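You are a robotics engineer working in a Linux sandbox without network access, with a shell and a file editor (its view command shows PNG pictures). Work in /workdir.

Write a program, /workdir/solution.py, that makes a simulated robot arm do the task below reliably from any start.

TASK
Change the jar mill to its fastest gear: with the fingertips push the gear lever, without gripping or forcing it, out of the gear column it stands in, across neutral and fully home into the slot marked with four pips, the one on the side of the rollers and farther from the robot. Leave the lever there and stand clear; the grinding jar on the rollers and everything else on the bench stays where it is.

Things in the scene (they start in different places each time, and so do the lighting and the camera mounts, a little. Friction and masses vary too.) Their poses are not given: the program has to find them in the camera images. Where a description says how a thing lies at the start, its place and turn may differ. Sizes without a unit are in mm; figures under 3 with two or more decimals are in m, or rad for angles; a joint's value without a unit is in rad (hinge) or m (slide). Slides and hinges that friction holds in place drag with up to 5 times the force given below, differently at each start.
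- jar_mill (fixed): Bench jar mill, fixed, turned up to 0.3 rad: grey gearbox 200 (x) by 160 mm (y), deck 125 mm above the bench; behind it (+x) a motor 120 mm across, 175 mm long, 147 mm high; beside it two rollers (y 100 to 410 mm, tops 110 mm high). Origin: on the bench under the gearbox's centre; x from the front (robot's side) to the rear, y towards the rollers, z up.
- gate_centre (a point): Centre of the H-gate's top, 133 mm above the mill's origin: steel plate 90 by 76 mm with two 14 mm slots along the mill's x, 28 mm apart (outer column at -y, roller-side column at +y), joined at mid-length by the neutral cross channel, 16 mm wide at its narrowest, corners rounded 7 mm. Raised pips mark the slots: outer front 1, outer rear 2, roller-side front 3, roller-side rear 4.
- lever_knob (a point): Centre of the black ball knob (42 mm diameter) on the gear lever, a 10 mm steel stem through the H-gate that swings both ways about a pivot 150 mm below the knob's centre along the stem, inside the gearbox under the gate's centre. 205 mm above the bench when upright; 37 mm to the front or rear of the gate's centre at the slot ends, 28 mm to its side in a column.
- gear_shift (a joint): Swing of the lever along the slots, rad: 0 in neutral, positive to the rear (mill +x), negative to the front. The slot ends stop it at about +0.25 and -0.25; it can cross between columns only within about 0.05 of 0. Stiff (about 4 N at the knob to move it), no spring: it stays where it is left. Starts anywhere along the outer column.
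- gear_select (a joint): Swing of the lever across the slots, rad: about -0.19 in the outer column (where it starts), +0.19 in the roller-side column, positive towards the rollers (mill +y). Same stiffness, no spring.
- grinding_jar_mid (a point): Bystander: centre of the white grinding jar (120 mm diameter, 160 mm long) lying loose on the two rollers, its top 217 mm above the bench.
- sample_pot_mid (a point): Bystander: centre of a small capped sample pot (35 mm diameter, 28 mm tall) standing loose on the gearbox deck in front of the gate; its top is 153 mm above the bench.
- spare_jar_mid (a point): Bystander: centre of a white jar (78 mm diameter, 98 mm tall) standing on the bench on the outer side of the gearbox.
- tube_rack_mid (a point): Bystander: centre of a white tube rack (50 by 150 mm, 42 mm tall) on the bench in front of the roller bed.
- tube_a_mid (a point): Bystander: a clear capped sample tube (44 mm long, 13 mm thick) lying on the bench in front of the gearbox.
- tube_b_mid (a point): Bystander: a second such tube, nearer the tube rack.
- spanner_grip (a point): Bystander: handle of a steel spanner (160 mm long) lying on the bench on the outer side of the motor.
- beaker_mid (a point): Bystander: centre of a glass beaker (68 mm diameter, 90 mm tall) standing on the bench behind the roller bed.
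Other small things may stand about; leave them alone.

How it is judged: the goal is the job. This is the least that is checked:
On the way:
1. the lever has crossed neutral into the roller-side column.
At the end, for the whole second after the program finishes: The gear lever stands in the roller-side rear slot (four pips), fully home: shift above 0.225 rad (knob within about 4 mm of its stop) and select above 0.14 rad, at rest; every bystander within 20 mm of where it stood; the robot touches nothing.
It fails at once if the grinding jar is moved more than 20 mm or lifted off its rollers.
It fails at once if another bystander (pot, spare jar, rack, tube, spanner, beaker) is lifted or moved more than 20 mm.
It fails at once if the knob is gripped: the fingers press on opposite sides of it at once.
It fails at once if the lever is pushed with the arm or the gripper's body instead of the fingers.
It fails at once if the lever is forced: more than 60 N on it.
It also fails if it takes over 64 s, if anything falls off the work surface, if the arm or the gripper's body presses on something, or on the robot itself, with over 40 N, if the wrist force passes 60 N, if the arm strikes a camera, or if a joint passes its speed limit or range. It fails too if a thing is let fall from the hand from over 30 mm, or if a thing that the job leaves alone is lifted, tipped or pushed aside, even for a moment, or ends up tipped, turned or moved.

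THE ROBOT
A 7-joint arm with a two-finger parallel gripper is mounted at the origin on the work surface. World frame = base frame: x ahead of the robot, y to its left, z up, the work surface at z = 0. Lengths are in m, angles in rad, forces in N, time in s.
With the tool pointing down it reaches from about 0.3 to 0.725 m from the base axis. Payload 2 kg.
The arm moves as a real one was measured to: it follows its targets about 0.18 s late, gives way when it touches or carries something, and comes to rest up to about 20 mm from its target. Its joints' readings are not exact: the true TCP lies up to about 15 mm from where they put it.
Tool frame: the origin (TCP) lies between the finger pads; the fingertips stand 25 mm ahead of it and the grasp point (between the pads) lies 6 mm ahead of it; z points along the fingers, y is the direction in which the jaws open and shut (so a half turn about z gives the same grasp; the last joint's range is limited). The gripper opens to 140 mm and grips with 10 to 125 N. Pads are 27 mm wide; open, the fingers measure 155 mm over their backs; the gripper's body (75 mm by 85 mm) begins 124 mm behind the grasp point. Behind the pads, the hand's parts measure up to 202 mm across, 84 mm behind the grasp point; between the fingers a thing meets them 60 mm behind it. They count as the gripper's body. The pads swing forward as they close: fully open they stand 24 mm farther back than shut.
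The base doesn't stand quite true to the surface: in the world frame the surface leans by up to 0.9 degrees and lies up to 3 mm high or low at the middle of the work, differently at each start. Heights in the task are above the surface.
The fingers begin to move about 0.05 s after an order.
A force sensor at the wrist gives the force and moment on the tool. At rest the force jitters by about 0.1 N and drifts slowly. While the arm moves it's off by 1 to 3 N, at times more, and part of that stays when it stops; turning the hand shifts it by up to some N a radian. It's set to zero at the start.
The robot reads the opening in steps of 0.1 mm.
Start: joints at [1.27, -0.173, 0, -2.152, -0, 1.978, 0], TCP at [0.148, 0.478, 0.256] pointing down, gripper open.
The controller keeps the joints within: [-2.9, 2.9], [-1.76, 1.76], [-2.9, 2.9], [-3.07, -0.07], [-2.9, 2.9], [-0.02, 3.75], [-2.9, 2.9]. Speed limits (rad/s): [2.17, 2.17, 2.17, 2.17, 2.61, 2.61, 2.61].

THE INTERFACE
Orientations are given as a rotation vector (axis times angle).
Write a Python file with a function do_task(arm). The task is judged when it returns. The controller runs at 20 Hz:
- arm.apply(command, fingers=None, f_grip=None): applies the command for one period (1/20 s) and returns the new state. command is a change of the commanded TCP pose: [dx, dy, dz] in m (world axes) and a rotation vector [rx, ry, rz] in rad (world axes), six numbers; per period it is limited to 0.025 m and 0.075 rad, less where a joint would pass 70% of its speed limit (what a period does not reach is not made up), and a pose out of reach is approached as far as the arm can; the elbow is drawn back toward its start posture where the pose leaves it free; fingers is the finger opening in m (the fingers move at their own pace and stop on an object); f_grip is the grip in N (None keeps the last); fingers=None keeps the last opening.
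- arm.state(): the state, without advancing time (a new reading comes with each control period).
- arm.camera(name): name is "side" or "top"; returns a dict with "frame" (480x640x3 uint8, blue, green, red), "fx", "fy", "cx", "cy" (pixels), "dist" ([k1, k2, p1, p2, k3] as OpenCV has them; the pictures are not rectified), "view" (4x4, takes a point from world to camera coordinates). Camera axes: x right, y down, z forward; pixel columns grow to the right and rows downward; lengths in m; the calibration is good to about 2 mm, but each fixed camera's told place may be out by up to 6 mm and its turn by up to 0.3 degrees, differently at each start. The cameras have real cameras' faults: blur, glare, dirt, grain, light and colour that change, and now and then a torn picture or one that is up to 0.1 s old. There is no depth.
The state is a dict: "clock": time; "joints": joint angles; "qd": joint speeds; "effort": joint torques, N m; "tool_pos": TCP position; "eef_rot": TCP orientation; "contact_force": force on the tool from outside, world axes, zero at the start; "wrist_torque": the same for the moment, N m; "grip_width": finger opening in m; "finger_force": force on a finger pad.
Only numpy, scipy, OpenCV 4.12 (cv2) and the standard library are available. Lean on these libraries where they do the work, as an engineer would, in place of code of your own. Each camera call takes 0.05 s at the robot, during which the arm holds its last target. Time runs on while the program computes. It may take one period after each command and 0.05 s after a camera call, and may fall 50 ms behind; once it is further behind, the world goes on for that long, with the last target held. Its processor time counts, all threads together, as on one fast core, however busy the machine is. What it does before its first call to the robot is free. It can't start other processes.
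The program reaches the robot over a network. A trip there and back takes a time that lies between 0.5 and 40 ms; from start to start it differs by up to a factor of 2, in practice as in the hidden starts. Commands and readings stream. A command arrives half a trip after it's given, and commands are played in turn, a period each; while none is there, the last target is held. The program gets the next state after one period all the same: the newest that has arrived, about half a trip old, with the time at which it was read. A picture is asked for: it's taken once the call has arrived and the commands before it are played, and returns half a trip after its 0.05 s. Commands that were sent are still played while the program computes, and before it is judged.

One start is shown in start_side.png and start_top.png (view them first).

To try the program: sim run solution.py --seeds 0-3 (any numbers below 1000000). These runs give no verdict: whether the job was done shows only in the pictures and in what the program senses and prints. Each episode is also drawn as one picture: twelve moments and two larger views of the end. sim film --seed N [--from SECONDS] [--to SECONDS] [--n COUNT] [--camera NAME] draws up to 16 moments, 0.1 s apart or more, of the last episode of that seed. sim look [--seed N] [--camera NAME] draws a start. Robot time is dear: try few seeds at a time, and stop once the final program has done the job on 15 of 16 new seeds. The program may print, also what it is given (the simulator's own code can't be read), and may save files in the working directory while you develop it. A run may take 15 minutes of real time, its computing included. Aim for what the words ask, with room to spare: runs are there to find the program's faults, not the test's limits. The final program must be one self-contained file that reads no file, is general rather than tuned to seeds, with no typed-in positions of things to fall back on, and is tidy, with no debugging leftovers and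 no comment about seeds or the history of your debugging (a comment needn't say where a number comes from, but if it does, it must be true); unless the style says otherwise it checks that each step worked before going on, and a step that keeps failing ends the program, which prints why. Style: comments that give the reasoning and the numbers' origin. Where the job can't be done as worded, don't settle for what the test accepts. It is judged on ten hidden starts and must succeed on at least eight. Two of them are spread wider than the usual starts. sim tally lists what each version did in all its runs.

View /workdir/start_side.png

View /workdir/start_top.png

```bash
cd /workdir; ls -la; sim --help; sim run --help; sim look --help; sim film --help; python3 -V; nproc
```

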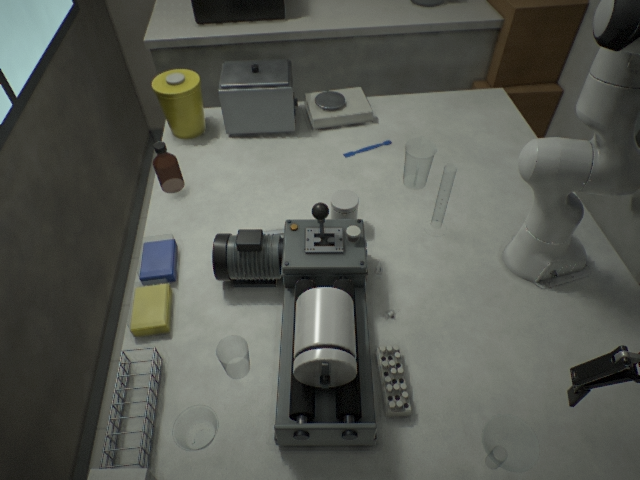

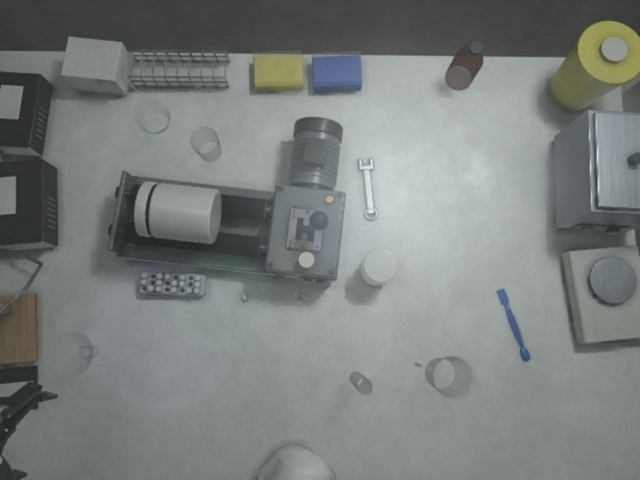

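```text
total 692
drwxr-xr-x  3 agent agent   4096 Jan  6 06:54 .
drwxr-xr-x 23 root  root    4096 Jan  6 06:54 ..
drwxr-xr-x  2 agent agent   4096 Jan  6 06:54 pics
-rw-r--r--  1 agent agent 386510 Jan  1  1970 start_side.png
-rw-r--r--  1 agent agent 303425 Jan  1  1970 start_top.png
usage: sim [-h] {run,look,film,tally} ...

positional arguments:
  {run,look,film,tally}

options:
  -h, --help            show this help message and exit
usage: sim run [-h] [--seeds SEEDS] [--film] program

positional arguments:
  program

options:
  -h, --help     show this help message and exit
  --seeds SEEDS
  --film
usage: sim look [-h] [--seed SEED] [--camera CAMERA]

options:
  -h, --help       show this help message and exit
  --seed SEED
  --camera CAMERA
usage: sim film [-h] [--seed SEED] [--from START] [--to STOP] [--n N]
                [--camera CAMERA]

options:
  -h, --help       show this help message and exit
  --seed SEED
  --from START
  --to STOP
  --n N
  --camera CAMERA
Python 3.13.15
4
```

```bash
cd /workdir; mkdir -p data; cat > cap.py <<'E'
import numpy as np, pickle, time, os
def do_task(arm):
    d={'state':arm.state()}
    for n in('top','side'):
        d[n]=[arm.camera(n) for _ in range(4)]
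    k=len([f for f in os.listdir('data')])
    pickle.dump(d,open('data/c_%d.pkl'%time.time_ns(),'wb'))
    np.set_printoptions(precision=4,suppress=True)
    print(d['state'])
    for n in('top','side'):
        c=d[n][0]; V=np.array(c['view']); print(n,c['fx'],c['fy'],c['cx'],c['cy'],c['dist'],-V[:3,:3].T@V[:3,3],V[2,:3])
E
time sim run cap.py --seeds 0-7; ls data pics; sim tally
```

```text
seed 0: ran (1.81 s)
  peaks (forces smoothed over 0.04 s; joint_speed as a share of its limit): {'wrist_N': 0.04, 'joint_speed': 0.0}
  printed:
    {'clock': 0.0, 'joints': array([ 1.27  , -0.1698,  0.    , -2.1539, -0.    ,  1.9785,  0.    ]), 'qd': array([-0.0037, -0.0012, -0.0032,  0.    ,  0.0017,  0.0051,  0.0005]), 'effort': array([ -0.1265, -26.6931,  -0.2592,  24.4746,   0.6459,   2.7045,
             0.0628]), 'tool_pos': array([0.1478, 0.4765, 0.2533]), 'eef_rot': array([ 2.5265,  1.8615, -0.0072]), 'contact_force': array([0., 0., 0.]), 'wrist_torque': array([-0.0043, -0.0028, -0.0064]), 'finger_force': 0.0, 'grip_width': 0.14001}
    top 536.05 536.05 319.5 239.5 [0. 0. 0. 0. 0.] [ 0.3238 -0.0719  1.2991] [ 0.1923  0.0052 -0.9813]
    side 461.06 460.9133333333333 322.09999999999997 239.18666666666664 [ 0.0076 -0.0499 -0.0001 -0.0005  0.0331] [0.622  0.7067 0.9759] [-0.0615 -0.6756 -0.7347]
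seed 1: ran (1.87 s)
  peaks (forces smoothed over 0.04 s; joint_speed as a share of its limit): {'wrist_N': 0.04, 'joint_speed': 0.0}
  printed:
    {'clock': 0.0, 'joints': array([ 1.27  , -0.1698,  0.    , -2.1539,  0.    ,  1.9785, -0.    ]), 'qd': array([-0.0033, -0.0001,  0.0036,  0.0028,  0.0019,  0.0026,  0.0015]), 'effort': array([ -0.3649, -26.2709,  -0.5119,  24.6166,   0.6968,   2.7588,
             0.0629]), 'tool_pos': array([0.1478, 0.4765, 0.2533]), 'eef_rot': array([ 2.5265,  1.8615, -0.0072]), 'contact_force': array([0., 0., 0.]), 'wrist_torque': array([ 0.0063, -0.0145,  0.0043]), 'finger_force': 0.0, 'grip_width': 0.14001}
    top 536.05 536.05 319.5 239.5 [0. 0. 0. 0. 0.] [ 0.3224 -0.0494  1.3203] [ 0.1881  0.     -0.9822]
    side 461.06 460.9133333333333 322.09999999999997 239.18666666666664 [ 0.0076 -0.0499 -0.0001 -0.0005  0.0331] [0.6335 0.73   0.9794] [-0.0726 -0.6774 -0.732 ]
seed 2: ran (1.88 s)
  peaks (forces smoothed over 0.04 s; joint_speed as a share of its limit): {'wrist_N': 0.04, 'joint_speed': 0.0}
  printed:
    {'clock': 0.0, 'joints': array([ 1.27  , -0.1697,  0.    , -2.1539, -0.    ,  1.9785,  0.    ]), 'qd': array([ 0.0022,  0.0015,  0.0023, -0.0021,  0.0018,  0.0004,  0.0006]), 'effort': array([ -0.0679, -26.7692,  -0.2548,  24.4579,   0.6646,   2.7018,
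            -0.0059]), 'tool_pos': array([0.1478, 0.4765, 0.2533]), 'eef_rot': array([ 2.5265,  1.8615, -0.0072]), 'contact_force': array([0., 0., 0.]), 'wrist_torque': array([ 0.0016,  0.0083, -0.0045]), 'finger_force': 0.0, 'grip_width': 0.14001}
    top 536.05 536.05 319.5 239.5 [0. 0. 0. 0. 0.] [ 0.3139 -0.0473  1.3218] [ 0.1986 -0.0136 -0.98  ]
    side 461.06 460.9133333333333 322.09999999999997 239.18666666666664 [ 0.0076 -0.0499 -0.0001 -0.0005  0.0331] [0.615  0.7226 1.0107] [-0.0402 -0.6689 -0.7423]
seed 3: ran (1.87 s)
  peaks (forces smoothed over 0.04 s; joint_speed as a share of its limit): {'wrist_N': 0.03, 'joint_speed': 0.0}
  printed:
    {'clock': 0.0, 'joints': array([ 1.27  , -0.1697, -0.    , -2.1539,  0.    ,  1.9785,  0.    ]), 'qd': array([ 0.0004,  0.002 , -0.0006, -0.0021,  0.0001, -0.0021,  0.0001]), 'effort': array([  0.343 , -26.6777,   0.1829,  24.4117,   0.6773,   2.7429,
             0.0738]), 'tool_pos': array([0.1478, 0.4765, 0.2533]), 'eef_rot': array([ 2.5265,  1.8615, -0.0072]), 'contact_force': array([0., 0., 0.]), 'wrist_torque': array([-0.0042, -0.0059, -0.009 ]), 'finger_force': 0.0, 'grip_width': 0.14001}
    top 536.05 536.05 319.5 239.5 [0. 0. 0. 0. 0.] [ 0.3108 -0.056   1.3181] [ 0.1817  0.0139 -0.9833]
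    side 461.06 460.9133333333333 322.09999999999997 239.18666666666664 [ 0.0076 -0.0499 -0.0001 -0.0005  0.0331] [0.5869 0.7345 0.9694] [-0.0454 -0.6998 -0.7129]
seed 4: ran (1.87 s)
  peaks (forces smoothed over 0.04 s; joint_speed as a share of its limit): {'wrist_N': 0.04, 'joint_speed': 0.0}
  printed:
    {'clock': 0.0, 'joints': array([ 1.27  , -0.1698,  0.    , -2.1539,  0.    ,  1.9785, -0.    ]), 'qd': array([-0.0012, -0.0013, -0.002 ,  0.001 ,  0.0013, -0.0008, -0.0001]), 'effort': array([ -0.2492, -26.3618,  -0.4768,  24.5569,   0.6316,   2.8236,
            -0.0202]), 'tool_pos': array([0.1478, 0.4765, 0.2533]), 'eef_rot': array([ 2.5265,  1.8615, -0.0072]), 'contact_force': array([0., 0., 0.]), 'wrist_torque': array([ 0.0167, -0.012 ,  0.0179]), 'finger_force': 0.0, 'grip_width': 0.14001}
    top 536.05 536.05 319.5 239.5 [0. 0. 0. 0. 0.] [ 0.3187 -0.0601  1.326 ] [ 0.1926  0.0122 -0.9812]
    side 461.06 460.9133333333333 322.09999999999997 239.18666666666664 [ 0.0076 -0.0499 -0.0001 -0.0005  0.0331] [0.6458 0.7047 0.9959] [-0.1004 -0.6707 -0.7349]
seed 5: ran (1.87 s)
  peaks (forces smoothed over 0.04 s; joint_speed as a share of its limit): {'wrist_N': 0.04, 'joint_speed': 0.0}
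  printed:
    {'clock': 0.0, 'joints': array([ 1.27  , -0.1698,  0.    , -2.1539,  0.    ,  1.9785, -0.    ]), 'qd': array([-0.0019, -0.0029,  0.0006, -0.0003,  0.0015, -0.0043, -0.0022]), 'effort': array([ -0.108 , -26.8786,  -0.2913,  24.3619,   0.6188,   2.6826,
             0.0886]), 'tool_pos': array([0.1478, 0.4765, 0.2533]), 'eef_rot': array([ 2.5265,  1.8615, -0.0072]), 'contact_force': array([0., 0., 0.]), 'wrist_torque': array([-0.0014,  0.0038,  0.006 ]), 'finger_force': 0.0, 'grip_width': 0.14001}
    top 536.05 536.05 319.5 239.5 [0. 0. 0. 0. 0.] [ 0.3163 -0.0555  1.3079] [ 0.1884 -0.0059 -0.9821]
    side 461.06 460.9133333333333 322.09999999999997 239.18666666666664 [ 0.0076 -0.0499 -0.0001 -0.0005  0.0331] [0.6046 0.7131 0.9958] [-0.0534 -0.6776 -0.7335]
seed 6: ran (1.83 s)
  peaks (forces smoothed over 0.04 s; joint_speed as a share of its limit): {'wrist_N': 0.06, 'joint_speed': 0.0}
  printed:
    {'clock': 0.0, 'joints': array([ 1.27  , -0.1698,  0.    , -2.1539, -0.    ,  1.9785, -0.    ]), 'qd': array([ 0.0001, -0.0017, -0.0018,  0.0009,  0.0003, -0.0003,  0.0005]), 'effort': array([ -0.2763, -26.3844,  -0.5155,  24.5321,   0.5875,   2.7622,
             0.0185]), 'tool_pos': array([0.1478, 0.4765, 0.2533]), 'eef_rot': array([ 2.5265,  1.8615, -0.0072]), 'contact_force': array([0., 0., 0.]), 'wrist_torque': array([0.0073, 0.0027, 0.0034]), 'finger_force': 0.0, 'grip_width': 0.14001}
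    top 536.05 536.05 319.5 239.5 [0. 0. 0. 0. 0.] [ 0.3572 -0.0681  1.3155] [ 0.1668  0.0012 -0.986 ]
    side 461.06 460.9133333333333 322.09999999999997 239.18666666666664 [ 0.0076 -0.0499 -0.0001 -0.0005  0.0331] [0.6324 0.7128 0.9836] [-0.0838 -0.6871 -0.7217]
seed 7: ran (1.87 s)
  peaks (forces smoothed over 0.04 s; joint_speed as a share of its limit): {'wrist_N': 0.06, 'joint_speed': 0.0}
  printed:
    {'clock': 0.0, 'joints': array([ 1.27  , -0.1697,  0.    , -2.1539,  0.    ,  1.9785, -0.    ]), 'qd': array([ 0.0001,  0.0003,  0.0031, -0.002 ,  0.0017,  0.0015, -0.0015]), 'effort': array([  0.1617, -26.8984,  -0.1793,  24.5114,   0.6324,   2.622 ,
             0.0668]), 'tool_pos': array([0.1478, 0.4765, 0.2533]), 'eef_rot': array([ 2.5265,  1.8615, -0.0072]), 'contact_force': array([0., 0., 0.]), 'wrist_torque': array([-0.0089,  0.006 ,  0.0162]), 'finger_force': 0.0, 'grip_width': 0.14001}
    top 536.05 536.05 319.5 239.5 [0. 0. 0. 0. 0.] [ 0.2937 -0.0758  1.3011] [ 0.2115  0.0283 -0.977 ]
    side 461.06 460.9133333333333 322.09999999999997 239.18666666666664 [ 0.0076 -0.0499 -0.0001 -0.0005  0.0331] [0.5964 0.6985 0.9983] [-0.0534 -0.6504 -0.7577]
8 run
data:
c_1799218527580759266.pkl
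c_1799218527638158023.pkl
c_1799218527652857622.pkl
c_1799218527797196523.pkl
c_1799218537100147249.pkl
c_1799218537154012045.pkl
c_1799218537211908542.pkl
c_1799218537429895799.pkl

pics:
version 1, cap.py: 8 runs, on seeds 0-7; peak wrist force 0 N, highest fall 0 mm, largest shift of a thing to be left alone 0 mm
The program as it stands hasn't run.

real	0m19.914s
user	0m0.027s
sys	0m0.004s
```

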